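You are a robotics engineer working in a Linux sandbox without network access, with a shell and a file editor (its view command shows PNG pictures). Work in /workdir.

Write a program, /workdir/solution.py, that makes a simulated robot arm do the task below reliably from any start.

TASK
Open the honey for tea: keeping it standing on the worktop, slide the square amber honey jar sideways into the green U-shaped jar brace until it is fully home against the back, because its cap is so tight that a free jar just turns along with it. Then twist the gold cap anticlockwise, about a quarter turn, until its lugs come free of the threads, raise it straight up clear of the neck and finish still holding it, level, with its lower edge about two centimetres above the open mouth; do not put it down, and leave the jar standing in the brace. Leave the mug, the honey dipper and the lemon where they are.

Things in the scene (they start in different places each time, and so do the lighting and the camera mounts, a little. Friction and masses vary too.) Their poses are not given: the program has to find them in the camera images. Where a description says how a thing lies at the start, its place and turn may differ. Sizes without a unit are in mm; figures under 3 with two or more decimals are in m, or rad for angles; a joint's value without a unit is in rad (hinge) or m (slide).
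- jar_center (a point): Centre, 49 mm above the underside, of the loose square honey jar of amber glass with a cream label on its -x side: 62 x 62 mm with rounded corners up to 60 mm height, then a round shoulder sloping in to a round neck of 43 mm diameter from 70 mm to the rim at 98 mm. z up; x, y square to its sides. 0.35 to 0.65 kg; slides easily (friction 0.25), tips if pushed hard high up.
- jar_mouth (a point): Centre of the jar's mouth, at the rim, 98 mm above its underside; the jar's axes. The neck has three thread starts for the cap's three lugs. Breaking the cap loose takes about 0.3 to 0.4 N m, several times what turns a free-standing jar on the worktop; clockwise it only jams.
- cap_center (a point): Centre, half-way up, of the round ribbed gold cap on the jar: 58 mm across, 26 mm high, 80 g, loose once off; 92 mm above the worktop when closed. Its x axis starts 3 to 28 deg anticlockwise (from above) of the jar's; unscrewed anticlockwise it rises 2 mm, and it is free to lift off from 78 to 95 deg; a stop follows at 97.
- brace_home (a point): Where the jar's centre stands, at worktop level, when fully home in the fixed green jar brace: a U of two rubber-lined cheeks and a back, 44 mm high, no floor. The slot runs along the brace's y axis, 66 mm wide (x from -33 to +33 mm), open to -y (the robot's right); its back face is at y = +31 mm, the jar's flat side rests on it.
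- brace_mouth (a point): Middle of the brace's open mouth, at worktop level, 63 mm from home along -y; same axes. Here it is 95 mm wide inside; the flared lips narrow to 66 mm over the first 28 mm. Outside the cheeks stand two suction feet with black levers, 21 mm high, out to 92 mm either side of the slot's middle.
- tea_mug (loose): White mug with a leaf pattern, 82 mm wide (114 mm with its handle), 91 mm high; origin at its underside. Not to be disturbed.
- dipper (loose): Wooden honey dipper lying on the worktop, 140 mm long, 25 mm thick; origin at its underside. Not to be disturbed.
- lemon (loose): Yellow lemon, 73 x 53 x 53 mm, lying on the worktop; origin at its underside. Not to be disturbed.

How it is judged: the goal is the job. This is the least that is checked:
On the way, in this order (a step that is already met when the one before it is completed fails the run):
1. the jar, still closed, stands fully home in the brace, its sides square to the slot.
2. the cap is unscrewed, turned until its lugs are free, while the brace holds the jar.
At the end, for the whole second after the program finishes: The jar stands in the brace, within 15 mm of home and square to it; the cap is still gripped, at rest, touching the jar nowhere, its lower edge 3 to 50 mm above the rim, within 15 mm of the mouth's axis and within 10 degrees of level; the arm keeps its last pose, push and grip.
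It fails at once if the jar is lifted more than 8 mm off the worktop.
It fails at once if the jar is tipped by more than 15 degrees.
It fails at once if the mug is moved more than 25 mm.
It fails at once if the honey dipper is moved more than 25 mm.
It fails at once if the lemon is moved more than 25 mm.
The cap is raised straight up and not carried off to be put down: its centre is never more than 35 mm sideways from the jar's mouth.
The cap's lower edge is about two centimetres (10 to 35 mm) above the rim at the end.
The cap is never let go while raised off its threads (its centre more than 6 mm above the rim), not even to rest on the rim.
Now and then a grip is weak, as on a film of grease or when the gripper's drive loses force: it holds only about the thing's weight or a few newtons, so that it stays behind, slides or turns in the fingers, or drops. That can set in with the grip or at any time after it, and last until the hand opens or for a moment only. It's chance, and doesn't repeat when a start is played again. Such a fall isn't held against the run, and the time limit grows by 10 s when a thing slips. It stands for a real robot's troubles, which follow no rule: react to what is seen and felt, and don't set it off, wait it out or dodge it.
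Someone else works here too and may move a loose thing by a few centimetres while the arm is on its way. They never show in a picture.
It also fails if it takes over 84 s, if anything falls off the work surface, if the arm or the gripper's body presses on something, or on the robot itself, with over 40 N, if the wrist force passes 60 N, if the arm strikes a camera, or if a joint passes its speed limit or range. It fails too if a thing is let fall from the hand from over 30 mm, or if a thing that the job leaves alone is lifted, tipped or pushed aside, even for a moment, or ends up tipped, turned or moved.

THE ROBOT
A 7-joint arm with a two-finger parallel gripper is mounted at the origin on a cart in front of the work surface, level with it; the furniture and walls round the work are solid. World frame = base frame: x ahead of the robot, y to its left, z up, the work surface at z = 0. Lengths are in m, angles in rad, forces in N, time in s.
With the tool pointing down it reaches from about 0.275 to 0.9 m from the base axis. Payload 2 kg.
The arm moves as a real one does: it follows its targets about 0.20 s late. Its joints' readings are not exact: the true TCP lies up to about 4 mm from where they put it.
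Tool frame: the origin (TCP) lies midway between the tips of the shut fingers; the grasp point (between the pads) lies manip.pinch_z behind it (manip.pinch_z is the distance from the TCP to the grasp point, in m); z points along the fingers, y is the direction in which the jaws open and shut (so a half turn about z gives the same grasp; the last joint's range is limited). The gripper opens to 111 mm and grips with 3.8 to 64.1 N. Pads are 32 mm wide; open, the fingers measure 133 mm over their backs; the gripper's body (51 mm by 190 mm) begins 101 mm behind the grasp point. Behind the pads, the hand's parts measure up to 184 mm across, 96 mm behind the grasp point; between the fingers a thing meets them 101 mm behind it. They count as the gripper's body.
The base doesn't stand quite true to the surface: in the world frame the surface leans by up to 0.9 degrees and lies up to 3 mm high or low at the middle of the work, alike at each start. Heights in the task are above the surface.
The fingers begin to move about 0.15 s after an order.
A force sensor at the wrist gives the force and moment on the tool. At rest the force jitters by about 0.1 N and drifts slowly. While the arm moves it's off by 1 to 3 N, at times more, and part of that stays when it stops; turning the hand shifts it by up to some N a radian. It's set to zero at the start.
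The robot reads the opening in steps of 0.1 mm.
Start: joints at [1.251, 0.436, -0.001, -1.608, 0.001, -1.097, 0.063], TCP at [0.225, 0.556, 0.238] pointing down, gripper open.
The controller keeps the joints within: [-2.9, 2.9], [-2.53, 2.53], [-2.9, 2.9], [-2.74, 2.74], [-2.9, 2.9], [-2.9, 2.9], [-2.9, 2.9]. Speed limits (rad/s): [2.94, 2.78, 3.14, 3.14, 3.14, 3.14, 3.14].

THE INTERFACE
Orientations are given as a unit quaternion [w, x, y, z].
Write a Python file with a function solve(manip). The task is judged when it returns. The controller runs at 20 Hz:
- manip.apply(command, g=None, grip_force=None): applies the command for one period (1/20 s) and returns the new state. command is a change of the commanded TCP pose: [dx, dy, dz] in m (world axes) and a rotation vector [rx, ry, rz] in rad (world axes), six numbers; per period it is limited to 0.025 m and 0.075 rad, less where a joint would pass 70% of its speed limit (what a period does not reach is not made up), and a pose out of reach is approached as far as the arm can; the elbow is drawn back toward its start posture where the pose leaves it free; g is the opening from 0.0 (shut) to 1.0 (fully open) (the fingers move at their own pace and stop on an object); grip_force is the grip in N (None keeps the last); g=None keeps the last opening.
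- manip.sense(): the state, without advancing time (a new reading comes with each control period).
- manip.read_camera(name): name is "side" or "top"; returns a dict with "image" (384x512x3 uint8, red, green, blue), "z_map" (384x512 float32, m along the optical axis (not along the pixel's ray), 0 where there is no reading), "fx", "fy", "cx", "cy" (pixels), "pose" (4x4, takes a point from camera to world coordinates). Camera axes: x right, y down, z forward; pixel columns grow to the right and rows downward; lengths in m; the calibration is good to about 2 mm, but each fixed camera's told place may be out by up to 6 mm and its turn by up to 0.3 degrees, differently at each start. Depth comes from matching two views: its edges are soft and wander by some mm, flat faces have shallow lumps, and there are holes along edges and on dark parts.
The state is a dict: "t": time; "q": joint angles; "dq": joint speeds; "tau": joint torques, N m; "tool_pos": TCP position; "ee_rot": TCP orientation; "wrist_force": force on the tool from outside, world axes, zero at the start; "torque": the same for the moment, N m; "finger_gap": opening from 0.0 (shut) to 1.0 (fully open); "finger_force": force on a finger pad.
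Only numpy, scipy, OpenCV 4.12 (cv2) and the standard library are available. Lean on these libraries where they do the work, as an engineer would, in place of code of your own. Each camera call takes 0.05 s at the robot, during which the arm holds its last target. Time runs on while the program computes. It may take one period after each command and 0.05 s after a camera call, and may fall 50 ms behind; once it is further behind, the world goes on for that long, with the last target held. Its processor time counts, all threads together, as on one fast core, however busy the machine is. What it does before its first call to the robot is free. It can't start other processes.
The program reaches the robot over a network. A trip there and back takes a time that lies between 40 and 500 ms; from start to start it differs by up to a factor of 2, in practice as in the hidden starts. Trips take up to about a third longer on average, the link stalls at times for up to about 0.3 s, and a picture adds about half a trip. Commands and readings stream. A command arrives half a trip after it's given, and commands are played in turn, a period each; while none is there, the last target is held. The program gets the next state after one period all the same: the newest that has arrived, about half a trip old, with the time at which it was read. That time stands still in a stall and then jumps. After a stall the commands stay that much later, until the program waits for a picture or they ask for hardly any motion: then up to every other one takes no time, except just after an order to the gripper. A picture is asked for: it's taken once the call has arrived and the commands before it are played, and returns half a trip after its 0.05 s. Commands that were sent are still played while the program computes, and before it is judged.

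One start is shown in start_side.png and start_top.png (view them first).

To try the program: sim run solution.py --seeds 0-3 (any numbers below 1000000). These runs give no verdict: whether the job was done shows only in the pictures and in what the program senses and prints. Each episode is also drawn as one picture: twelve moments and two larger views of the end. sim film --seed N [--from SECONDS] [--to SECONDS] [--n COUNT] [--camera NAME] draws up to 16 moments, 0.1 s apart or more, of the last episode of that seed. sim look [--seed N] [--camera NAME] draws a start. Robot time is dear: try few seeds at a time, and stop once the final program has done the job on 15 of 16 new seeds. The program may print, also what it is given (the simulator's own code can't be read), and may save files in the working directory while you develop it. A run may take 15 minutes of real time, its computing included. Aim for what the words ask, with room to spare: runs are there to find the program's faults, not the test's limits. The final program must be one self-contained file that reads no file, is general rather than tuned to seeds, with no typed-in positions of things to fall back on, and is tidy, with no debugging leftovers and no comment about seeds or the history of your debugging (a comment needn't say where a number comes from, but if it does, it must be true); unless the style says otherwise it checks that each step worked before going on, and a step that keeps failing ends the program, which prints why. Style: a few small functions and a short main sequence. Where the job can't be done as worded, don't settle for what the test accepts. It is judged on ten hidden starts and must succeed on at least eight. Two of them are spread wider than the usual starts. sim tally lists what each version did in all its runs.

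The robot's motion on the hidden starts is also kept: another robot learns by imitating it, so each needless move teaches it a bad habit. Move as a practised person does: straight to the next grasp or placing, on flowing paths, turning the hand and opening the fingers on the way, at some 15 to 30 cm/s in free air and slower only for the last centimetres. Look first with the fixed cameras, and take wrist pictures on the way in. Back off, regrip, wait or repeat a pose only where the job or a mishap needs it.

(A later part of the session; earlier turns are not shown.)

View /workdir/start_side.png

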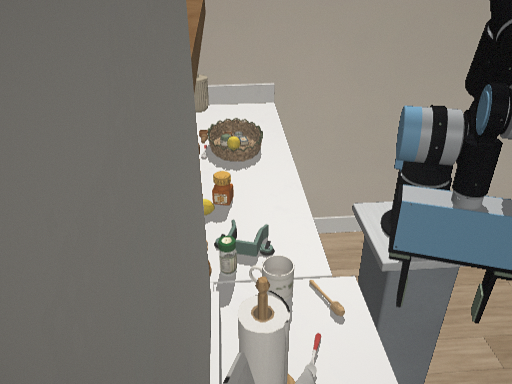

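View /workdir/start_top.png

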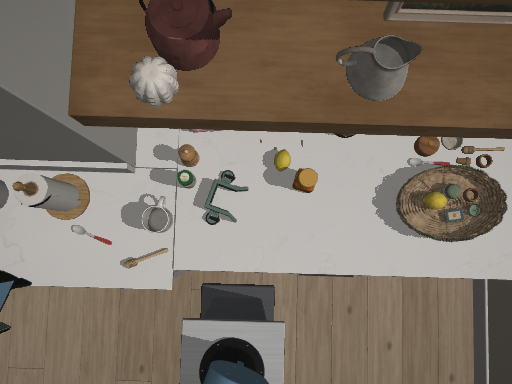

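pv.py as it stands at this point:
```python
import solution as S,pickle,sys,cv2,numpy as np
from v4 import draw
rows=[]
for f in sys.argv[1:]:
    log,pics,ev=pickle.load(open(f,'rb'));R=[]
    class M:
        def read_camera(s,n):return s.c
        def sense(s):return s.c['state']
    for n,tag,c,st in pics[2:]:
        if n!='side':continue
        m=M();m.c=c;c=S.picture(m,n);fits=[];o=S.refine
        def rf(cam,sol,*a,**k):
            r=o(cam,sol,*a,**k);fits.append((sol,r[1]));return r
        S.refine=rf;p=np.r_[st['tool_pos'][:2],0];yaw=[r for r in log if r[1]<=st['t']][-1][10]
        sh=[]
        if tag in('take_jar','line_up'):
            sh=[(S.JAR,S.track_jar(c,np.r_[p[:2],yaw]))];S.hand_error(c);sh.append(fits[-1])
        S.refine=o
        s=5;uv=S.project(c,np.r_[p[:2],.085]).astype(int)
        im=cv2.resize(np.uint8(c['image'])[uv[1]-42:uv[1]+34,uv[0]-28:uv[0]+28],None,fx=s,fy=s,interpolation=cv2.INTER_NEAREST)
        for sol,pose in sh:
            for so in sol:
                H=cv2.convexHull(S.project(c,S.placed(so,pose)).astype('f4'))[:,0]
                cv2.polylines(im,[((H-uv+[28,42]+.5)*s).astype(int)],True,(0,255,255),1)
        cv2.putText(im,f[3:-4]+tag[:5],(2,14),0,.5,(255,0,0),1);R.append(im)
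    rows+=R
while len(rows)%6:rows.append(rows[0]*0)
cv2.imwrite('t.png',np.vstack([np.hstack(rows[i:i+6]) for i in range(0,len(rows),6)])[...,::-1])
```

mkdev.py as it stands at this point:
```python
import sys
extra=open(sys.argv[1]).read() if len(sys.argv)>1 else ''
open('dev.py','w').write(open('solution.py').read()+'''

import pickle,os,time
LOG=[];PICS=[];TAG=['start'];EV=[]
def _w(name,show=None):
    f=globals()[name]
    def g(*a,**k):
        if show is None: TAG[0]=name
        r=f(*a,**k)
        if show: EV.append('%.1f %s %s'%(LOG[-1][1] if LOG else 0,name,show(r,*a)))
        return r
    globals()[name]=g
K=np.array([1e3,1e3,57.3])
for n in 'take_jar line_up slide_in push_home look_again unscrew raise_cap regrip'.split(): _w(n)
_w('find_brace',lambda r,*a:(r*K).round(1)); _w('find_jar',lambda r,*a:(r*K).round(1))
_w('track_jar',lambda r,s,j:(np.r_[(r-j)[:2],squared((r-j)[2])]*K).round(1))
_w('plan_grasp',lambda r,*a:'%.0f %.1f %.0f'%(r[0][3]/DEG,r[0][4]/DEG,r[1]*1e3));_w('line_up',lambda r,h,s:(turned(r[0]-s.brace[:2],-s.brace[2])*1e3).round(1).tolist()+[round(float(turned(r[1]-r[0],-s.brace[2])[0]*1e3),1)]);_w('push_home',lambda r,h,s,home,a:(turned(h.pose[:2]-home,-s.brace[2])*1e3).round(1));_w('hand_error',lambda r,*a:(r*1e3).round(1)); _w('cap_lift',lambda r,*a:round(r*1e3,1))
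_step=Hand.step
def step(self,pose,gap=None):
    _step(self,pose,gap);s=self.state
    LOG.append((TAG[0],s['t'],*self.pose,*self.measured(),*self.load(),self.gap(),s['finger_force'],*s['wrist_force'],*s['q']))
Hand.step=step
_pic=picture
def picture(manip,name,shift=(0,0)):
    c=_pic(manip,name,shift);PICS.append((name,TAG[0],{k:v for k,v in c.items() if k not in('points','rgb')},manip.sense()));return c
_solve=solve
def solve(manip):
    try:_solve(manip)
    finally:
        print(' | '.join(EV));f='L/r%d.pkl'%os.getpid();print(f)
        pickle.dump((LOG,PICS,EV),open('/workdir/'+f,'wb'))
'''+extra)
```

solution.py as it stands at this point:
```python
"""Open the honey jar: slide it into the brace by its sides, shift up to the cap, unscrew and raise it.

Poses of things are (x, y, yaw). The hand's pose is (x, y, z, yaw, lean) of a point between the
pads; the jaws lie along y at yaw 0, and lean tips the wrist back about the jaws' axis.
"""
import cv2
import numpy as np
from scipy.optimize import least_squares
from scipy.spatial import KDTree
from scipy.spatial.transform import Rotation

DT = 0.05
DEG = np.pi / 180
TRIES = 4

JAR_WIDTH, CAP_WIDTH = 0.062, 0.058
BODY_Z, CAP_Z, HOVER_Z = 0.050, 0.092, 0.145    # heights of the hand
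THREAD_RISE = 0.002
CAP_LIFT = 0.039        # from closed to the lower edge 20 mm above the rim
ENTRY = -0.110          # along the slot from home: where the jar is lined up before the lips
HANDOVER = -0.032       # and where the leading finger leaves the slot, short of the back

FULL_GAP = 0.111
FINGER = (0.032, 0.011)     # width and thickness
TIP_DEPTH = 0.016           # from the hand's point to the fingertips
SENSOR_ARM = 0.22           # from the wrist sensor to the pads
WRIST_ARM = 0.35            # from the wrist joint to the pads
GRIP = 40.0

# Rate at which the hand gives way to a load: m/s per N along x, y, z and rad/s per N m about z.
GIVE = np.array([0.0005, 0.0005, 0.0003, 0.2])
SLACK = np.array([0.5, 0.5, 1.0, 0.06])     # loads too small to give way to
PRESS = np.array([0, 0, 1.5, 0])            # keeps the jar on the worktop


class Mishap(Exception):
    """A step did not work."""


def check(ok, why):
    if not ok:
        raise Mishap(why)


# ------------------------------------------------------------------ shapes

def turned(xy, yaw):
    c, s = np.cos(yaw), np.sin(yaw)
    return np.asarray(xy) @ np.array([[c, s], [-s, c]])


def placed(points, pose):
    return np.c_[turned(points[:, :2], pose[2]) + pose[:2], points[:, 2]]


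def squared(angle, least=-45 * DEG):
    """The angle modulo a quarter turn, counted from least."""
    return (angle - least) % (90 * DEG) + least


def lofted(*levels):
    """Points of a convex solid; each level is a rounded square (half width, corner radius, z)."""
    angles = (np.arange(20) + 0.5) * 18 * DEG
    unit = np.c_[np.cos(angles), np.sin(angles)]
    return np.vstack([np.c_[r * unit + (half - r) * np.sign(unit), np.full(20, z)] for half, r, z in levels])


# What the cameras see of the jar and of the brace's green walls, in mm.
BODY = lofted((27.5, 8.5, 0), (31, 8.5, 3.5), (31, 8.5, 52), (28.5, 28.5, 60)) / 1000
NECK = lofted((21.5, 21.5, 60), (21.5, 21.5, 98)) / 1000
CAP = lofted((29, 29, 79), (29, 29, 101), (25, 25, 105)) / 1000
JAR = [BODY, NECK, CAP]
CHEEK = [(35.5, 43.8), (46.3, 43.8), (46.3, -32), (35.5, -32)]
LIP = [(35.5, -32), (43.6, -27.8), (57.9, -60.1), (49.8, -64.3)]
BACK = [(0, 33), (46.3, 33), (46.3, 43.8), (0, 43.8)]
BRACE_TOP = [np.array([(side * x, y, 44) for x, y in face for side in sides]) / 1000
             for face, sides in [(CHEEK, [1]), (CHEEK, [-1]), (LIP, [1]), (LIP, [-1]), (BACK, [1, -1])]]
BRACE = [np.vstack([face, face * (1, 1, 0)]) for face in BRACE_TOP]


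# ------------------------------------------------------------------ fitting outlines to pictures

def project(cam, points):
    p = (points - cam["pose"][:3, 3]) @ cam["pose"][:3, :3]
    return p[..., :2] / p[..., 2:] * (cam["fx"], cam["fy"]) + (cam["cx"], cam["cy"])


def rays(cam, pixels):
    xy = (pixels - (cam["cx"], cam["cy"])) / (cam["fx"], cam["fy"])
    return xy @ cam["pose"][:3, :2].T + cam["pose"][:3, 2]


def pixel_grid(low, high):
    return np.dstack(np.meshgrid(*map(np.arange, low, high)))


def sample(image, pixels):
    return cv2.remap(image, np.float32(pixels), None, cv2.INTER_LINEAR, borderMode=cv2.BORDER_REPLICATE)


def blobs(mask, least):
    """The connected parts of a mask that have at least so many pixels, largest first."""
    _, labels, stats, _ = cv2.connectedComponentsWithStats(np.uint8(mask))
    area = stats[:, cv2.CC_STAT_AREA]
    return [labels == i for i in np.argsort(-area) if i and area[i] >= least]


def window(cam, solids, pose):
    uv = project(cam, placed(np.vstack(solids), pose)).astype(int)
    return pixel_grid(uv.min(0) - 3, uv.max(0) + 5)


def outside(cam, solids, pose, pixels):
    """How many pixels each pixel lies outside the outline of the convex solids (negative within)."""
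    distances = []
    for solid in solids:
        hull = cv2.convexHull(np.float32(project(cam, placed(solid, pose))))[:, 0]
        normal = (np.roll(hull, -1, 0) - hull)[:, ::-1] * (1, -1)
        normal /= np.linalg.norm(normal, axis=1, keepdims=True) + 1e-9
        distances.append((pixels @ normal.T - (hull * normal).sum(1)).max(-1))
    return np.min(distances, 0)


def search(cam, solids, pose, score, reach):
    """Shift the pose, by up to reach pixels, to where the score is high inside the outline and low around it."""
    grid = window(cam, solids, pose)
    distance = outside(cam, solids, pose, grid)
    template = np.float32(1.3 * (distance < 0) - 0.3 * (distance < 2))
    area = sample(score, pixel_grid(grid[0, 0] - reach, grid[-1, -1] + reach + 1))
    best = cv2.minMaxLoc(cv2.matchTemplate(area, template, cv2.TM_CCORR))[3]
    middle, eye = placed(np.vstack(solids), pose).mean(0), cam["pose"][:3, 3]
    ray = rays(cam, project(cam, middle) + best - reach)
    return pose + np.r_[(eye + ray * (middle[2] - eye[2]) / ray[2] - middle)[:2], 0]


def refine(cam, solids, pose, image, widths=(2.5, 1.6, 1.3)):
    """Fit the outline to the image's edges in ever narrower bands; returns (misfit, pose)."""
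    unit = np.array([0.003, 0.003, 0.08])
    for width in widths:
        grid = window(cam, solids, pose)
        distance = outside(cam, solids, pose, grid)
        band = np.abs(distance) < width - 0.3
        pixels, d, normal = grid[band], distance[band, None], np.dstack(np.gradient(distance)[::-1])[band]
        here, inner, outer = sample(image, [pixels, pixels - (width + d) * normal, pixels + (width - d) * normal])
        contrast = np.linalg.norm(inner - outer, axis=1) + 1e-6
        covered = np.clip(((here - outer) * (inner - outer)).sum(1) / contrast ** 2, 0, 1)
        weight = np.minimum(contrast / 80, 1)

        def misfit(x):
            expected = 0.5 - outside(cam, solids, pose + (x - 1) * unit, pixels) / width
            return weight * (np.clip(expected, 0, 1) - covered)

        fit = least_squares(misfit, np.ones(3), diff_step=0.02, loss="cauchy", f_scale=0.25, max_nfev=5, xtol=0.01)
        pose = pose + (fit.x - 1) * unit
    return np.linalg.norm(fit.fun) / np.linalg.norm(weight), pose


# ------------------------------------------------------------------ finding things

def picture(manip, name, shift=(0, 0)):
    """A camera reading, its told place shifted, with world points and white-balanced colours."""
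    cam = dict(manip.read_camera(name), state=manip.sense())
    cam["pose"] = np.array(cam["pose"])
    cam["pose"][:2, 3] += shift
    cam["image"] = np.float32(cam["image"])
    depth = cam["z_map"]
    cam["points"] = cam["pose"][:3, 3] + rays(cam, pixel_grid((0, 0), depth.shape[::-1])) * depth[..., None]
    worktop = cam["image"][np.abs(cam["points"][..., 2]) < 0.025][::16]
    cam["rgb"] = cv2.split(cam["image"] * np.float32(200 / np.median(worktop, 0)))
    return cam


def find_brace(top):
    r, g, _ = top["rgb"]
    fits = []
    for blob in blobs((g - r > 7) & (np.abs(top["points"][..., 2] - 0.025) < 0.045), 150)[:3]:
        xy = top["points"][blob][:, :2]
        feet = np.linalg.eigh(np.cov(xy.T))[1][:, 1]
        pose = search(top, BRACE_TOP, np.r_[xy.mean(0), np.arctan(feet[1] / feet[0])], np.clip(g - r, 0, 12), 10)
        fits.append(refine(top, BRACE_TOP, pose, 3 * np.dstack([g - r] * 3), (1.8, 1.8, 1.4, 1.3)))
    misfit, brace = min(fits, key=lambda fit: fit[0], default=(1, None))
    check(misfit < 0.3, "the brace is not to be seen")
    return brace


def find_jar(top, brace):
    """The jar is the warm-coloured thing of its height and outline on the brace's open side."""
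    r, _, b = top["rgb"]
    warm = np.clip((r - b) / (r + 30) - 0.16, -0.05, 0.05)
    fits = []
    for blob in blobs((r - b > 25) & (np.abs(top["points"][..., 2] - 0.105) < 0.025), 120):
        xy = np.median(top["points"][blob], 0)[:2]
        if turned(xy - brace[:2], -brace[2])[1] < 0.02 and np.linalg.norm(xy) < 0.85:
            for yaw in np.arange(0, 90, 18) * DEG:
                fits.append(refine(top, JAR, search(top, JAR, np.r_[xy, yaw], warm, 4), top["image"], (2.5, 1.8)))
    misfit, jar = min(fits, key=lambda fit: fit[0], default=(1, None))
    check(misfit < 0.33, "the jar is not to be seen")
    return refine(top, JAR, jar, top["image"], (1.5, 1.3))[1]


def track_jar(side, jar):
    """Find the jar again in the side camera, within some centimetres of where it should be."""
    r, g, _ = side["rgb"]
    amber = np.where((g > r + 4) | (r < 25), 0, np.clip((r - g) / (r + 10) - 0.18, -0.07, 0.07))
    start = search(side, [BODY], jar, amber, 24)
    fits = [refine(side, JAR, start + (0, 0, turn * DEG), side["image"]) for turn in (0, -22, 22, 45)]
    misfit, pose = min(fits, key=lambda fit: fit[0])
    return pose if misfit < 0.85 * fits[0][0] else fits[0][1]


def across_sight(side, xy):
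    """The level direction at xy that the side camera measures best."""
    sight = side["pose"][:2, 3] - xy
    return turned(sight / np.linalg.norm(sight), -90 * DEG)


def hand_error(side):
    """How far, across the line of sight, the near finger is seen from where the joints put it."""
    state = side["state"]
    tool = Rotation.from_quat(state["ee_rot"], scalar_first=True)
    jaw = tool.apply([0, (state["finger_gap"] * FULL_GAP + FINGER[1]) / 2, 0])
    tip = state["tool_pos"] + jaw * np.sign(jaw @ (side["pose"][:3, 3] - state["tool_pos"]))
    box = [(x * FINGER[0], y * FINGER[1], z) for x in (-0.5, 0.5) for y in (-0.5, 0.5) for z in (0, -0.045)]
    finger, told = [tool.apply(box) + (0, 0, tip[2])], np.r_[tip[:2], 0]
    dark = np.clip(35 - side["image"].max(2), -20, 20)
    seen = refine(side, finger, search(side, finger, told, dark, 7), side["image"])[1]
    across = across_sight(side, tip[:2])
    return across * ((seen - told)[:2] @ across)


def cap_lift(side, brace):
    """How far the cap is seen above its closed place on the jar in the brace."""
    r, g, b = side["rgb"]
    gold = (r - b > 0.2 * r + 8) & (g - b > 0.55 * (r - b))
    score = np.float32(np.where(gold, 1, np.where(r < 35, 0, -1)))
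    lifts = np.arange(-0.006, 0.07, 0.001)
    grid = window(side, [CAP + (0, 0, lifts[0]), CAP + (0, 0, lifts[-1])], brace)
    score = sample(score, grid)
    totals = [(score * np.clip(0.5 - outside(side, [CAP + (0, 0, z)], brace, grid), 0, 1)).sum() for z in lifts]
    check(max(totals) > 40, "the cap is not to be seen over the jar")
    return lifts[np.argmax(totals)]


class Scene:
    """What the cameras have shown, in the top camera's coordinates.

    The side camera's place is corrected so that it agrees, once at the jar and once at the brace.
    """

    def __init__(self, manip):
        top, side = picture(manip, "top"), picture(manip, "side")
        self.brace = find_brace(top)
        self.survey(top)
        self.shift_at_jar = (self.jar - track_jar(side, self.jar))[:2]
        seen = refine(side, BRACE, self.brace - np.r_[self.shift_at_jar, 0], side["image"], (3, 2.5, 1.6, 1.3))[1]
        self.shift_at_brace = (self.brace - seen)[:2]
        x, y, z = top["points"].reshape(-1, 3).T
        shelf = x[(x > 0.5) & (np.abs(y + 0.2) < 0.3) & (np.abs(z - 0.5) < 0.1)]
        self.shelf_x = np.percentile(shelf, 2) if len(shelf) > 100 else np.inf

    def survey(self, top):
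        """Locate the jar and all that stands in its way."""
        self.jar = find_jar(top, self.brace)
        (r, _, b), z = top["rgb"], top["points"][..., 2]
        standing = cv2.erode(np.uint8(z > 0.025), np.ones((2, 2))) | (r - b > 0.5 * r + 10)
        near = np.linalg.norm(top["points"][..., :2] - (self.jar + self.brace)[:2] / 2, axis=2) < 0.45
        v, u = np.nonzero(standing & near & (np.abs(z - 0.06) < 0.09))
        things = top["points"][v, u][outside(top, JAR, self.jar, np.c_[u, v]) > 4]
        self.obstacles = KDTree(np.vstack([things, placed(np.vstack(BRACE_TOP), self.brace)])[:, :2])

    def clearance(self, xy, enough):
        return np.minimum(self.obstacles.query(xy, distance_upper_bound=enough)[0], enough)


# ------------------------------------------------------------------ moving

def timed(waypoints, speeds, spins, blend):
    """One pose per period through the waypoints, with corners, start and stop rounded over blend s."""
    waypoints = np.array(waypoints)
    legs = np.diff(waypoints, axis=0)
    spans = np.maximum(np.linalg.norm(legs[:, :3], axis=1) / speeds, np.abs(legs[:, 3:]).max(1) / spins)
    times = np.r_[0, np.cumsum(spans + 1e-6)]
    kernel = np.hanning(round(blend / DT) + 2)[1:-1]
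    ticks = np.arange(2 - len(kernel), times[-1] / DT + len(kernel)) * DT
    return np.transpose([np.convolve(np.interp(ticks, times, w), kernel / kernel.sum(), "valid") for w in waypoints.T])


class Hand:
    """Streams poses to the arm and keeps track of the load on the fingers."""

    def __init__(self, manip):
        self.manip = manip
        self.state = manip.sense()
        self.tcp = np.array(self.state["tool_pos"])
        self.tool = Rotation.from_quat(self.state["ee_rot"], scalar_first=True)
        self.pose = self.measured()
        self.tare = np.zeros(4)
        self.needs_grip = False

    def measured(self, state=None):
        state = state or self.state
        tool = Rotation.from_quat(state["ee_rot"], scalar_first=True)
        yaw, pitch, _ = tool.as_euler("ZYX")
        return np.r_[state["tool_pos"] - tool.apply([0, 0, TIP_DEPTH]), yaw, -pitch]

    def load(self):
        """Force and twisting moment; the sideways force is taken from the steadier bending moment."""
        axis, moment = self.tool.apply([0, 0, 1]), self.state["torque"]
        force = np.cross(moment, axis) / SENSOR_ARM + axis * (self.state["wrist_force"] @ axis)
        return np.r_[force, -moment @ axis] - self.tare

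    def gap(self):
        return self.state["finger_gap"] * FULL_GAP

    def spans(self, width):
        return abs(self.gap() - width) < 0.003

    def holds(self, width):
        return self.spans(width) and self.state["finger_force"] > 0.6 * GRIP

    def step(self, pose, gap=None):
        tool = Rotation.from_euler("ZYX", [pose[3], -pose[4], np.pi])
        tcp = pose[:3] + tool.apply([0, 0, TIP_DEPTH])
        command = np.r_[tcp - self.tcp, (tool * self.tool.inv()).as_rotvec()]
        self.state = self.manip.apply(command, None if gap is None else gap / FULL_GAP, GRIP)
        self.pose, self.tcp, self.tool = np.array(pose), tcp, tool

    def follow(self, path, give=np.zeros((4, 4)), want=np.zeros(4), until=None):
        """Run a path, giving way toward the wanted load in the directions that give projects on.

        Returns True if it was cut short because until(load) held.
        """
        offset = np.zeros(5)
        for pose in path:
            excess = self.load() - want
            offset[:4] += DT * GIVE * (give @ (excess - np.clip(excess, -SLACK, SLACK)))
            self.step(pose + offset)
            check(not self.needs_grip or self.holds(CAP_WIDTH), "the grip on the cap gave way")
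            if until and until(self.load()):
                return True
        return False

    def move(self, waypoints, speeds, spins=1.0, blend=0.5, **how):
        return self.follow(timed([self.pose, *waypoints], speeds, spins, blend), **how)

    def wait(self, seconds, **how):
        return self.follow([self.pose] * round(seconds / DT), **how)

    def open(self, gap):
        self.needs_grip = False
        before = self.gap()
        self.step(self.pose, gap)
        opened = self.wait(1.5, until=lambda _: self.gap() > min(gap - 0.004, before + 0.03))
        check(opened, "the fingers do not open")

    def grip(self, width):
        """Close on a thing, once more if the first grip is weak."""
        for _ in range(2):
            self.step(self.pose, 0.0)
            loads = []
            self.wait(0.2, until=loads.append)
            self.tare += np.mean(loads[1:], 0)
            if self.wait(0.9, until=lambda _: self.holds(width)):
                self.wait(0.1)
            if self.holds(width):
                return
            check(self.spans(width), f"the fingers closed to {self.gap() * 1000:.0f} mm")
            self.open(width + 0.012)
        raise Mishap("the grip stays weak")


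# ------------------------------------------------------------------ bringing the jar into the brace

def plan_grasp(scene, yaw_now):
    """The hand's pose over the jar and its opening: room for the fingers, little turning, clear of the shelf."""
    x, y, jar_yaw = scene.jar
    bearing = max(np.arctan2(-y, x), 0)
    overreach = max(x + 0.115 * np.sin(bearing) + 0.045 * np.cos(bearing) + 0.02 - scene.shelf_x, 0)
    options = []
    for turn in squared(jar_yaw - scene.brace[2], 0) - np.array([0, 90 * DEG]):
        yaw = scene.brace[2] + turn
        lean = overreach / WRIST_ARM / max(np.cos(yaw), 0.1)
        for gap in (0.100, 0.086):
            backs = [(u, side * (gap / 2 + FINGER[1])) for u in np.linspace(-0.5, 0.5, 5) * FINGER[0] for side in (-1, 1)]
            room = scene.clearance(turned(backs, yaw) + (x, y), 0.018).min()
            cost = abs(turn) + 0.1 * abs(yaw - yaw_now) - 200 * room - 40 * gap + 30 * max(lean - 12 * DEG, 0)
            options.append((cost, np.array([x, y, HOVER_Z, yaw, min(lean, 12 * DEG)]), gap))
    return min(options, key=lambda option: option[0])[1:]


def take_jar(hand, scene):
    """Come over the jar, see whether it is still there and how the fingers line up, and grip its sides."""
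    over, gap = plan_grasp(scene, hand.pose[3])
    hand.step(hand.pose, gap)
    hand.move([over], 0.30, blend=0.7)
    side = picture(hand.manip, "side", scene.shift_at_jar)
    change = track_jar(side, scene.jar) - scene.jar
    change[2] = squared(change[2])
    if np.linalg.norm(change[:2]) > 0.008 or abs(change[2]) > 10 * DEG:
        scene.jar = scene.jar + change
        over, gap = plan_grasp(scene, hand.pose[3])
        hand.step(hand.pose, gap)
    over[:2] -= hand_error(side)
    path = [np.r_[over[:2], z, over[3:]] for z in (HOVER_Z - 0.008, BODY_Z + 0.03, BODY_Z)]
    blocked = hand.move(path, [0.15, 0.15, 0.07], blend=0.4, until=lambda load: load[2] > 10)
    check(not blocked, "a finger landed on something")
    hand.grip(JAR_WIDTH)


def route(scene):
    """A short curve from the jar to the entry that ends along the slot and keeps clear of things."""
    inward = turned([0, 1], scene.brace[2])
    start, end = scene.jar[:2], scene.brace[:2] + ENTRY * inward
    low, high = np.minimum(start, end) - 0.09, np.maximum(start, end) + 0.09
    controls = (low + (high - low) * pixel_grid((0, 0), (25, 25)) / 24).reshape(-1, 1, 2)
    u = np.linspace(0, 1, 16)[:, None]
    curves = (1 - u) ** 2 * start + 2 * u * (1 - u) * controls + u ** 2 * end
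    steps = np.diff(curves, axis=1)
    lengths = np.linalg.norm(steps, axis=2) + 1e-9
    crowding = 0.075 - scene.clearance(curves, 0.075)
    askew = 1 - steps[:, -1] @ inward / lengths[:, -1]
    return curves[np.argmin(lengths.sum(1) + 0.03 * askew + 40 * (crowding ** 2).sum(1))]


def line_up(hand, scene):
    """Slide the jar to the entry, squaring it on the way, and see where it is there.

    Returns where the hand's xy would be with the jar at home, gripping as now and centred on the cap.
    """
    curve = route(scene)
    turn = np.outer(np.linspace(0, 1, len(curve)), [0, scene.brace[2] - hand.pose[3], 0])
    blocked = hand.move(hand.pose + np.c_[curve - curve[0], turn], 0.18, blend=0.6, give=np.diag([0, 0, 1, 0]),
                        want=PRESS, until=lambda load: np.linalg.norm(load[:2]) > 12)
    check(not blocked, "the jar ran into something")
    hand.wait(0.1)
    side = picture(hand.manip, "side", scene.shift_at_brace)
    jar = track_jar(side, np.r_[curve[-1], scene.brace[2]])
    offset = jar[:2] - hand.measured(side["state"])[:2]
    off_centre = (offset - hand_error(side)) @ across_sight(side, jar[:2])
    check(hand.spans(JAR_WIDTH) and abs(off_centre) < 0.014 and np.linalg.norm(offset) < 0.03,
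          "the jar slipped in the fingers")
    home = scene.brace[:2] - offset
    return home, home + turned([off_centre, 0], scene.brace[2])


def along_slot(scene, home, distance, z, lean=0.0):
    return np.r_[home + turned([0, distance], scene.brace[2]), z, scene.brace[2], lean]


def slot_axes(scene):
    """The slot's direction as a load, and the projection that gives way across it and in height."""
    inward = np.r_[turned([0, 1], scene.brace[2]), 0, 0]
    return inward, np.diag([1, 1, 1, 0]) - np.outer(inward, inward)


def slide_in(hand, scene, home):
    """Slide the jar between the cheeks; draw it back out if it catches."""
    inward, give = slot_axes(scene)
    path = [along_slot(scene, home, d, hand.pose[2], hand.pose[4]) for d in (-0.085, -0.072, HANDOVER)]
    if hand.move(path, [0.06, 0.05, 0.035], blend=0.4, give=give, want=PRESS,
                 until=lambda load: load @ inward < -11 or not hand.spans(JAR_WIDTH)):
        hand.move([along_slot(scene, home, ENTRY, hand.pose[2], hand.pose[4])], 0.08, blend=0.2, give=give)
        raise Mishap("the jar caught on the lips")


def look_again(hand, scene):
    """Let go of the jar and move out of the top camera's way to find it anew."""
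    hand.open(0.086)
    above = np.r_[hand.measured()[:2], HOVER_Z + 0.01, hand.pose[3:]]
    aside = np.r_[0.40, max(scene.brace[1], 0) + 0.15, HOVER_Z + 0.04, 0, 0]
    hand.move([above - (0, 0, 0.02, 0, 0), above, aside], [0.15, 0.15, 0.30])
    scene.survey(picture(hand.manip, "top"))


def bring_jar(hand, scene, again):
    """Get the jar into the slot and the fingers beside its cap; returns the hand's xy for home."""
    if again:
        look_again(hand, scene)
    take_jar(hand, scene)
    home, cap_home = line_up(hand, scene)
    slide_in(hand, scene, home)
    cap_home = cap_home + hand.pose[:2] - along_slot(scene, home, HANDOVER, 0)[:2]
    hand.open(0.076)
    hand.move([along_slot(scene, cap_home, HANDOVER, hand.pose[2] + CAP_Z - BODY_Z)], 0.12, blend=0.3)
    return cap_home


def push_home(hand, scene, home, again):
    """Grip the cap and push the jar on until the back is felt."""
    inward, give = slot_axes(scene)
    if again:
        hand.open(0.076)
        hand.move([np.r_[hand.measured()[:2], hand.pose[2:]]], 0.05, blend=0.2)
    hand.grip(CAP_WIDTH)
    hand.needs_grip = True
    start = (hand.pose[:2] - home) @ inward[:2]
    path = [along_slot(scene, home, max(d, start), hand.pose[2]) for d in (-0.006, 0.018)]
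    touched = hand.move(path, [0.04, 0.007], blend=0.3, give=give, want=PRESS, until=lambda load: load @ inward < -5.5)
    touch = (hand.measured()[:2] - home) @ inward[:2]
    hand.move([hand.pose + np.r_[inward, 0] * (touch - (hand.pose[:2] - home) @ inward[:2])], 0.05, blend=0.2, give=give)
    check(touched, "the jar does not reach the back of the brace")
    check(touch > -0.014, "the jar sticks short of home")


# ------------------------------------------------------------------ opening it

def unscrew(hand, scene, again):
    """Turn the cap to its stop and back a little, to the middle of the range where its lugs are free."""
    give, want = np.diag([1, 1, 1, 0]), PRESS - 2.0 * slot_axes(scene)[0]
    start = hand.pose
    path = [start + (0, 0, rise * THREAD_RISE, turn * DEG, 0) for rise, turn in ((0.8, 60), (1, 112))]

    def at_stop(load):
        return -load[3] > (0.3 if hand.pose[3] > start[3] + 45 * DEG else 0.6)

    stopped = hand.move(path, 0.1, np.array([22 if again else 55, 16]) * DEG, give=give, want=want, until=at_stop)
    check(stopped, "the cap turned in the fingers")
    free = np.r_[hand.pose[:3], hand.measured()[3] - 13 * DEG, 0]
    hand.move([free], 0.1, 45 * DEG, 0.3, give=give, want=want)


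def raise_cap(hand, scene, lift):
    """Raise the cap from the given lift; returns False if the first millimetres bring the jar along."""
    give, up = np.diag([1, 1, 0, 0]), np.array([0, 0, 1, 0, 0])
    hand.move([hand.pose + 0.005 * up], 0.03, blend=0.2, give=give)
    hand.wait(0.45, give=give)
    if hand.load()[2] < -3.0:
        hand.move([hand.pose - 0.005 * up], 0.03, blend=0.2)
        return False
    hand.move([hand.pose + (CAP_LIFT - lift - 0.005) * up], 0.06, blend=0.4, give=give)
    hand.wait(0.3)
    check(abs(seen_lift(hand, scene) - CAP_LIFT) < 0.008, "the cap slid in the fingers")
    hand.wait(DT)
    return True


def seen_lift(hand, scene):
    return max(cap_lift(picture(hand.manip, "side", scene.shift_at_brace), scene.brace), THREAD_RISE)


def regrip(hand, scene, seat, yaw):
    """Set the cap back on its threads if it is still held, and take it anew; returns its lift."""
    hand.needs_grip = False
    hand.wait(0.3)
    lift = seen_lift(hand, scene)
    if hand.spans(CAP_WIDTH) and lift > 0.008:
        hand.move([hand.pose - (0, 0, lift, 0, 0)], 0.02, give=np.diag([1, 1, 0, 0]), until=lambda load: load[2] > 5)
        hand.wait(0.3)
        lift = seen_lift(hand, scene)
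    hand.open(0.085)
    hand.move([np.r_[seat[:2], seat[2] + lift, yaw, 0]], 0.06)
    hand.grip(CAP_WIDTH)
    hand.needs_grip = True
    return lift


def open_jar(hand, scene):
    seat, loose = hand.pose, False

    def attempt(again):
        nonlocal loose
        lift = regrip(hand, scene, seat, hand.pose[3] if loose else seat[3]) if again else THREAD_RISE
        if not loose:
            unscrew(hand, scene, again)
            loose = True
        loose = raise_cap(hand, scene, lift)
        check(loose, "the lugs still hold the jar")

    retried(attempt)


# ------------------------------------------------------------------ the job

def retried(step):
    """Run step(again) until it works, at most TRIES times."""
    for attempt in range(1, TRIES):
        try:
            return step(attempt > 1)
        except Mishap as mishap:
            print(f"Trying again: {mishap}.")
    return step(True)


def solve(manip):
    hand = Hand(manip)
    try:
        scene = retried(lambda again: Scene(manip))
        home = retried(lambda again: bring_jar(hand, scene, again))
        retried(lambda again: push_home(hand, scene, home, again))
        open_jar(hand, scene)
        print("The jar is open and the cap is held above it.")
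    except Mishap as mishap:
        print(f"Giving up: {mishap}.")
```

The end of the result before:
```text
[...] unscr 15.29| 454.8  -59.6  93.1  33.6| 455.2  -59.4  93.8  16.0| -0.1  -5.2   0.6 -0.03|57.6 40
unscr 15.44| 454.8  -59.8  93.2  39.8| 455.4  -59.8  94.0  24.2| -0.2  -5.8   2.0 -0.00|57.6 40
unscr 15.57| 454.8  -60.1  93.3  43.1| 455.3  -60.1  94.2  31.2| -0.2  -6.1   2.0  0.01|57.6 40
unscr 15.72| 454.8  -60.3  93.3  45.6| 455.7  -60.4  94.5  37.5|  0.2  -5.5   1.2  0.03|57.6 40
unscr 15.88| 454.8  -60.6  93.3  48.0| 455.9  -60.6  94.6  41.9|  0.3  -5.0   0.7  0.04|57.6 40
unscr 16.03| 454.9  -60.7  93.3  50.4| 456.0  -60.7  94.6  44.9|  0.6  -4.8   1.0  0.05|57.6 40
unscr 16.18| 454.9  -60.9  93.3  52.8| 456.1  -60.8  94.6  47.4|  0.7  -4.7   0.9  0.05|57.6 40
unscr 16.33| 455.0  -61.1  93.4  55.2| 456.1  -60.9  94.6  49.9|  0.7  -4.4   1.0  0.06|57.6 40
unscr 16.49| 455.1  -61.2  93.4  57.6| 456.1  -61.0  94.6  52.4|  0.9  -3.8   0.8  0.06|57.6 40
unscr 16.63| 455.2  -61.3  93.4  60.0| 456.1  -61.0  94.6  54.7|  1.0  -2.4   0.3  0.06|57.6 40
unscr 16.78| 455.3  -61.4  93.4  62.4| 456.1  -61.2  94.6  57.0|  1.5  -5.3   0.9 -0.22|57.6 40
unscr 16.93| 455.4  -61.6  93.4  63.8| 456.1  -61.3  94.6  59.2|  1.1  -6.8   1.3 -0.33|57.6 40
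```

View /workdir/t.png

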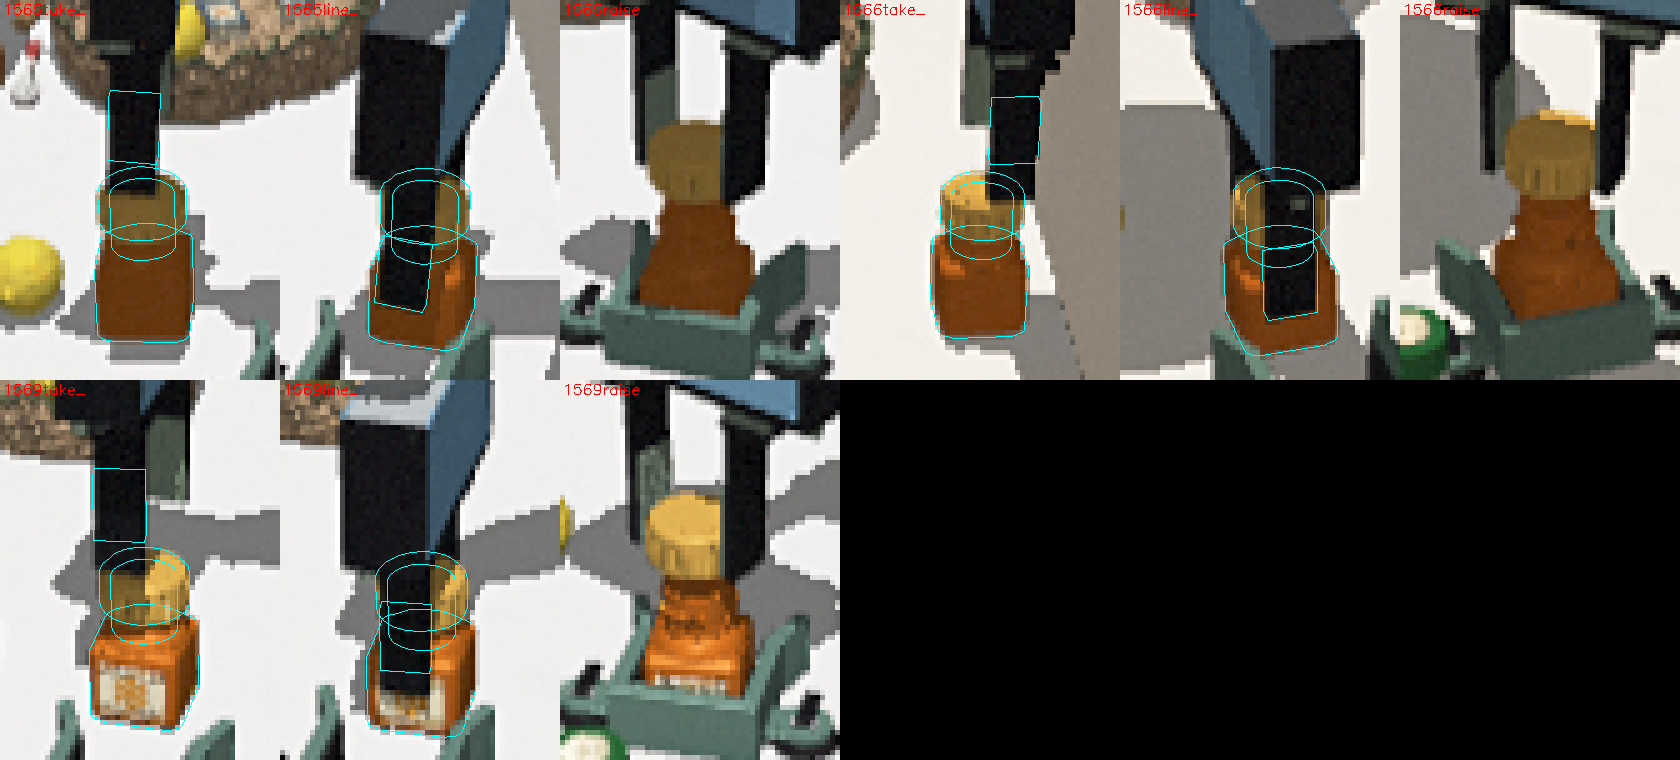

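```bash
cd /workdir; cat > ed.py <<'E'
s=open('solution.py').read()
def rep(a,b,n=1):
    global s
    assert s.count(a)==n,(a,s.count(a))
    s=s.replace(a,b)
def between(a,b,new):
    global s
    i=s.index(a);j=s.index(b,i) if b else len(s)
    s=s[:i]+new+s[j:]
def save(): open('solution.py','w').write(s)
E
python - <<'E'
exec(open('ed.py').read())
between('# Rate at which','\n\nclass Mishap','''GIVE = np.array([0.0005, 0.0005, 0.0003])   # m/s per N at which the hand gives way along x, y, z
SLACK = np.array([0.5, 0.5, 1.0])           # forces too small to give way to
PRESS = np.array([0, 0, 1.5])               # keeps the jar on the worktop
LEVEL, UPRIGHT = np.diag([1, 1, 0]), np.diag([0, 0, 1])
''')
rep("HANDOVER = -0.032","HANDOVER = -0.036")
between('def track_jar','def across_sight','''def track_jar(side, jar, turns=(0,)):
    """Find the jar again in the side camera, within some centimetres of where it should be."""
    r, g, _ = side["rgb"]
    amber = np.where((g > r + 4) | (r < 25), 0, np.clip((r - g) / (r + 10) - 0.18, -0.07, 0.07))
    start = search(side, [BODY], jar, amber, 24)
    fits = [refine(side, JAR, start + (0, 0, turn * DEG), side["image"]) for turn in turns]
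    return min(fits, key=lambda fit: fit[0])[1]


''')
rep('''    dark = np.clip(35 - side["image"].max(2), -20, 20)
    seen = refine(side, finger, search(side, finger, told, dark, 7), side["image"])[1]
''','''    bright = np.minimum(side["image"][..., 0], 70)
    seen = refine(side, finger, search(side, finger, told, 40 - bright, 7), np.dstack([bright] * 3))[1]
''')
between('    def load(self)','    def gap(self)','''    def load(self):
        """Force and twisting moment; the sideways force is taken from the steadier bending moment."""
        axis, moment = self.tool.apply([0, 0, 1]), self.state["torque"]
        force = np.cross(moment, axis) / SENSOR_ARM + axis * (self.state["wrist_force"] @ axis)
        return np.r_[force, moment @ axis] - self.tare

    def force(self):
        return self.load()[:3]

    def zero(self):
        self.state = self.manip.sense()
        self.tare += self.load()

''')
between('    def follow(self','    def move(self','''    def follow(self, path, give=np.zeros((3, 3)), want=0.0, until=None):
        """Run a path, giving way toward the wanted force in the directions that give projects on.

        Returns True if it was cut short because until() held.
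        """
        offset = np.zeros(5)
        for pose in path:
            excess = self.force() - want
            offset[:3] += DT * GIVE * (give @ (excess - np.clip(excess, -SLACK, SLACK)))
            self.step(pose + offset)
            check(not self.needs_grip or self.holds(CAP_WIDTH), "the grip on the cap gave way")
            if until and until():
                return True
        return False

''')
between('    def open(self','\n\n# ------------------------------------------------------------------ bringing','''    def open(self, gap):
        self.needs_grip = False
        self.step(self.pose, gap)
        check(self.wait(1.5, until=lambda: self.gap() > gap - 0.003), "the fingers do not open")
        self.zero()

    def grip(self, width):
        """Close on a thing, once more if the first grip is weak."""
        for _ in range(2):
            self.step(self.pose, 0.0)
            if self.wait(1.2, until=lambda: self.holds(width)):
                self.wait(0.1)
            if self.holds(width):
                return
            check(self.spans(width), f"the fingers closed to {self.gap() * 1000:.0f} mm")
            self.open(width + PLAY)
        raise Mishap("the grip stays weak")
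''')
rep("GRIP = 40.0\n","GRIP = 40.0\nPLAY = 0.014                # how much wider than a thing the fingers open to shift their grip\n")
between('    side = picture(hand.manip, "side", scene.shift_at_jar)','        over, gap = plan','''    side = picture(hand.manip, "side", scene.shift_at_jar)
    hand.zero()
    if np.linalg.norm((track_jar(side, scene.jar) - scene.jar)[:2]) > 0.008:
        scene.jar = track_jar(side, scene.jar, turns=(0, -22, 22, 45))
''')
rep("until=lambda load: load[2] > 10","until=lambda: hand.force()[2] > 10")
rep('''give=np.diag([0, 0, 1, 0]),
                        want=PRESS, until=lambda load: np.linalg.norm(load[:2]) > 12)
    check(not blocked, "the jar ran into something")
''','''give=UPRIGHT,
                        want=PRESS, until=lambda: resistance(hand) > 8)
    check(not blocked, "the jar ran into something")
    if not hand.holds(JAR_WIDTH):
        hand.open(JAR_WIDTH + PLAY)
        hand.grip(JAR_WIDTH)
''')
rep('''def line_up(''','''def resistance(hand):
    """The level force on the hand beyond the drag of the jar on the worktop."""
    force = hand.force()
    return np.linalg.norm(force[:2]) - max(0.3 * force[2] + 2.0, 0)


def line_up(''')
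between('def slot_axes','def look_again','''def slot_axes(scene):
    """The direction into the slot, and the projection that gives way across it and in height."""
    inward = np.r_[turned([0, 1], scene.brace[2]), 0]
    return inward, np.eye(3) - np.outer(inward, inward)


def slide_in(hand, scene, home):
    """Slide the jar between the cheeks; draw it back out if it catches."""
    give = slot_axes(scene)[1]
    path = [along_slot(scene, home, d, hand.pose[2], hand.pose[4]) for d in (-0.090, -0.074, HANDOVER)]
    if hand.move(path, [0.06, 0.05, 0.035], blend=0.4, give=give, want=PRESS,
                 until=lambda: resistance(hand) > 11 or not hand.spans(JAR_WIDTH)):
        hand.move([along_slot(scene, home, ENTRY, hand.pose[2], hand.pose[4])], 0.08, blend=0.2, give=give)
        raise Mishap("the jar caught on the lips")


''')
rep("    hand.open(0.076)\n    hand.move([along","    hand.open(JAR_WIDTH + PLAY)\n    hand.move([along")
between('def push_home','\n\n# ------------------------------------------------------------------ opening','''def push_home(hand, scene, home, again):
    """Grip the cap and push the jar on until the back is felt."""
    inward, give = slot_axes(scene)

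    def depth(pose):
        return (pose[:2] - home) @ inward[:2]

    if again:
        hand.move([np.r_[hand.measured()[:2], hand.pose[2:]]], 0.05, blend=0.2)
        hand.open(CAP_WIDTH + PLAY)
    hand.grip(CAP_WIDTH)
    hand.needs_grip = True
    path = [along_slot(scene, home, max(d, depth(hand.pose)), hand.pose[2]) for d in (-0.007, 0.018)]
    touched = hand.move(path, [0.04, 0.007], blend=0.3, give=give, want=PRESS,
                        until=lambda: resistance(hand) > 3.5 and hand.force() @ inward < -4.5)
    touch = depth(hand.measured())
    resting = hand.pose + np.r_[inward, 0, 0] * (touch + 0.0015 - depth(hand.pose))
    hand.move([resting], 0.05, blend=0.2, give=give)
    check(touched, "the jar does not reach the back of the brace")
    check(touch > -0.016, "the jar sticks short of home")
''')
rep("hand.needs_grip = False\n    hand.wait(0.3)","hand.needs_grip = False\n    hand.wait(0.3)")
rep("np.diag([1, 1, 1, 0]), PRESS","np.eye(3), PRESS")
rep('''at_stop(load):
        return -load[3] >''','''at_stop():
        return hand.load()[3] >''')
rep('''    give, up = np.diag([1, 1, 0, 0]), np.array([0, 0, 1, 0, 0])
    hand.move([hand.pose + 0.005 * up], 0.03, blend=0.2, give=give)
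    hand.wait(0.45, give=give)
    if hand.load()[2] < -3.0:''','''    up = np.array([0, 0, 1, 0, 0])
    hand.move([hand.pose + 0.005 * up], 0.03, blend=0.2, give=LEVEL)
    hand.wait(0.45, give=LEVEL)
    if hand.force()[2] < -2.8:''')
rep("0.06, blend=0.4, give=give)","0.06, blend=0.4, give=LEVEL)")
rep("check(abs(seen_lift(hand, scene) - CAP_LIFT) < 0.008,","check(seen_lift(hand, scene) > CAP_LIFT - 0.008,")
rep("give=np.diag([1, 1, 0, 0]), until=lambda load: load[2] > 5","give=LEVEL, until=lambda: hand.force()[2] > 5")
rep('''    if again:
        hand.move([np.r_[hand.measured''','''    if again:
        hand.needs_grip = False
        hand.move([np.r_[hand.measured''')
save()
m=open('mkdev.py').read()
m=m.replace("lambda r,s,j:","lambda r,s,j:")
open('mkdev.py','w').write(m)
E
cat > he.py <<'E'
import solution as S,pickle,sys,numpy as np
for f in sys.argv[1:]:
    log,pics,ev=pickle.load(open(f,'rb'));R=[]
    class M:
        def read_camera(s,n):return s.c
        def sense(s):return s.c['state']
    for n,tag,c,st in pics[2:]:
        if tag in('take_jar','line_up'):
            m=M();m.c=c;d=c['pose'][0,3]-pics[1][2]['pose'][0,3];c=S.picture(m,n);R.append(round((S.hand_error(c)[0]-d)*1e3,1))
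    print(f,np.array(R))
E
python he.py L/r1565.pkl L/r1566.pkl L/r1569.pkl;python pv.py L/r1565.pkl L/r1566.pkl L/r1569.pkl
```

View /workdir/t.png

```text
L/r1565.pkl [-4.1 -1.2]
L/r1566.pkl [-6.1 -2.6]
L/r1569.pkl [4.2 8.5]
```

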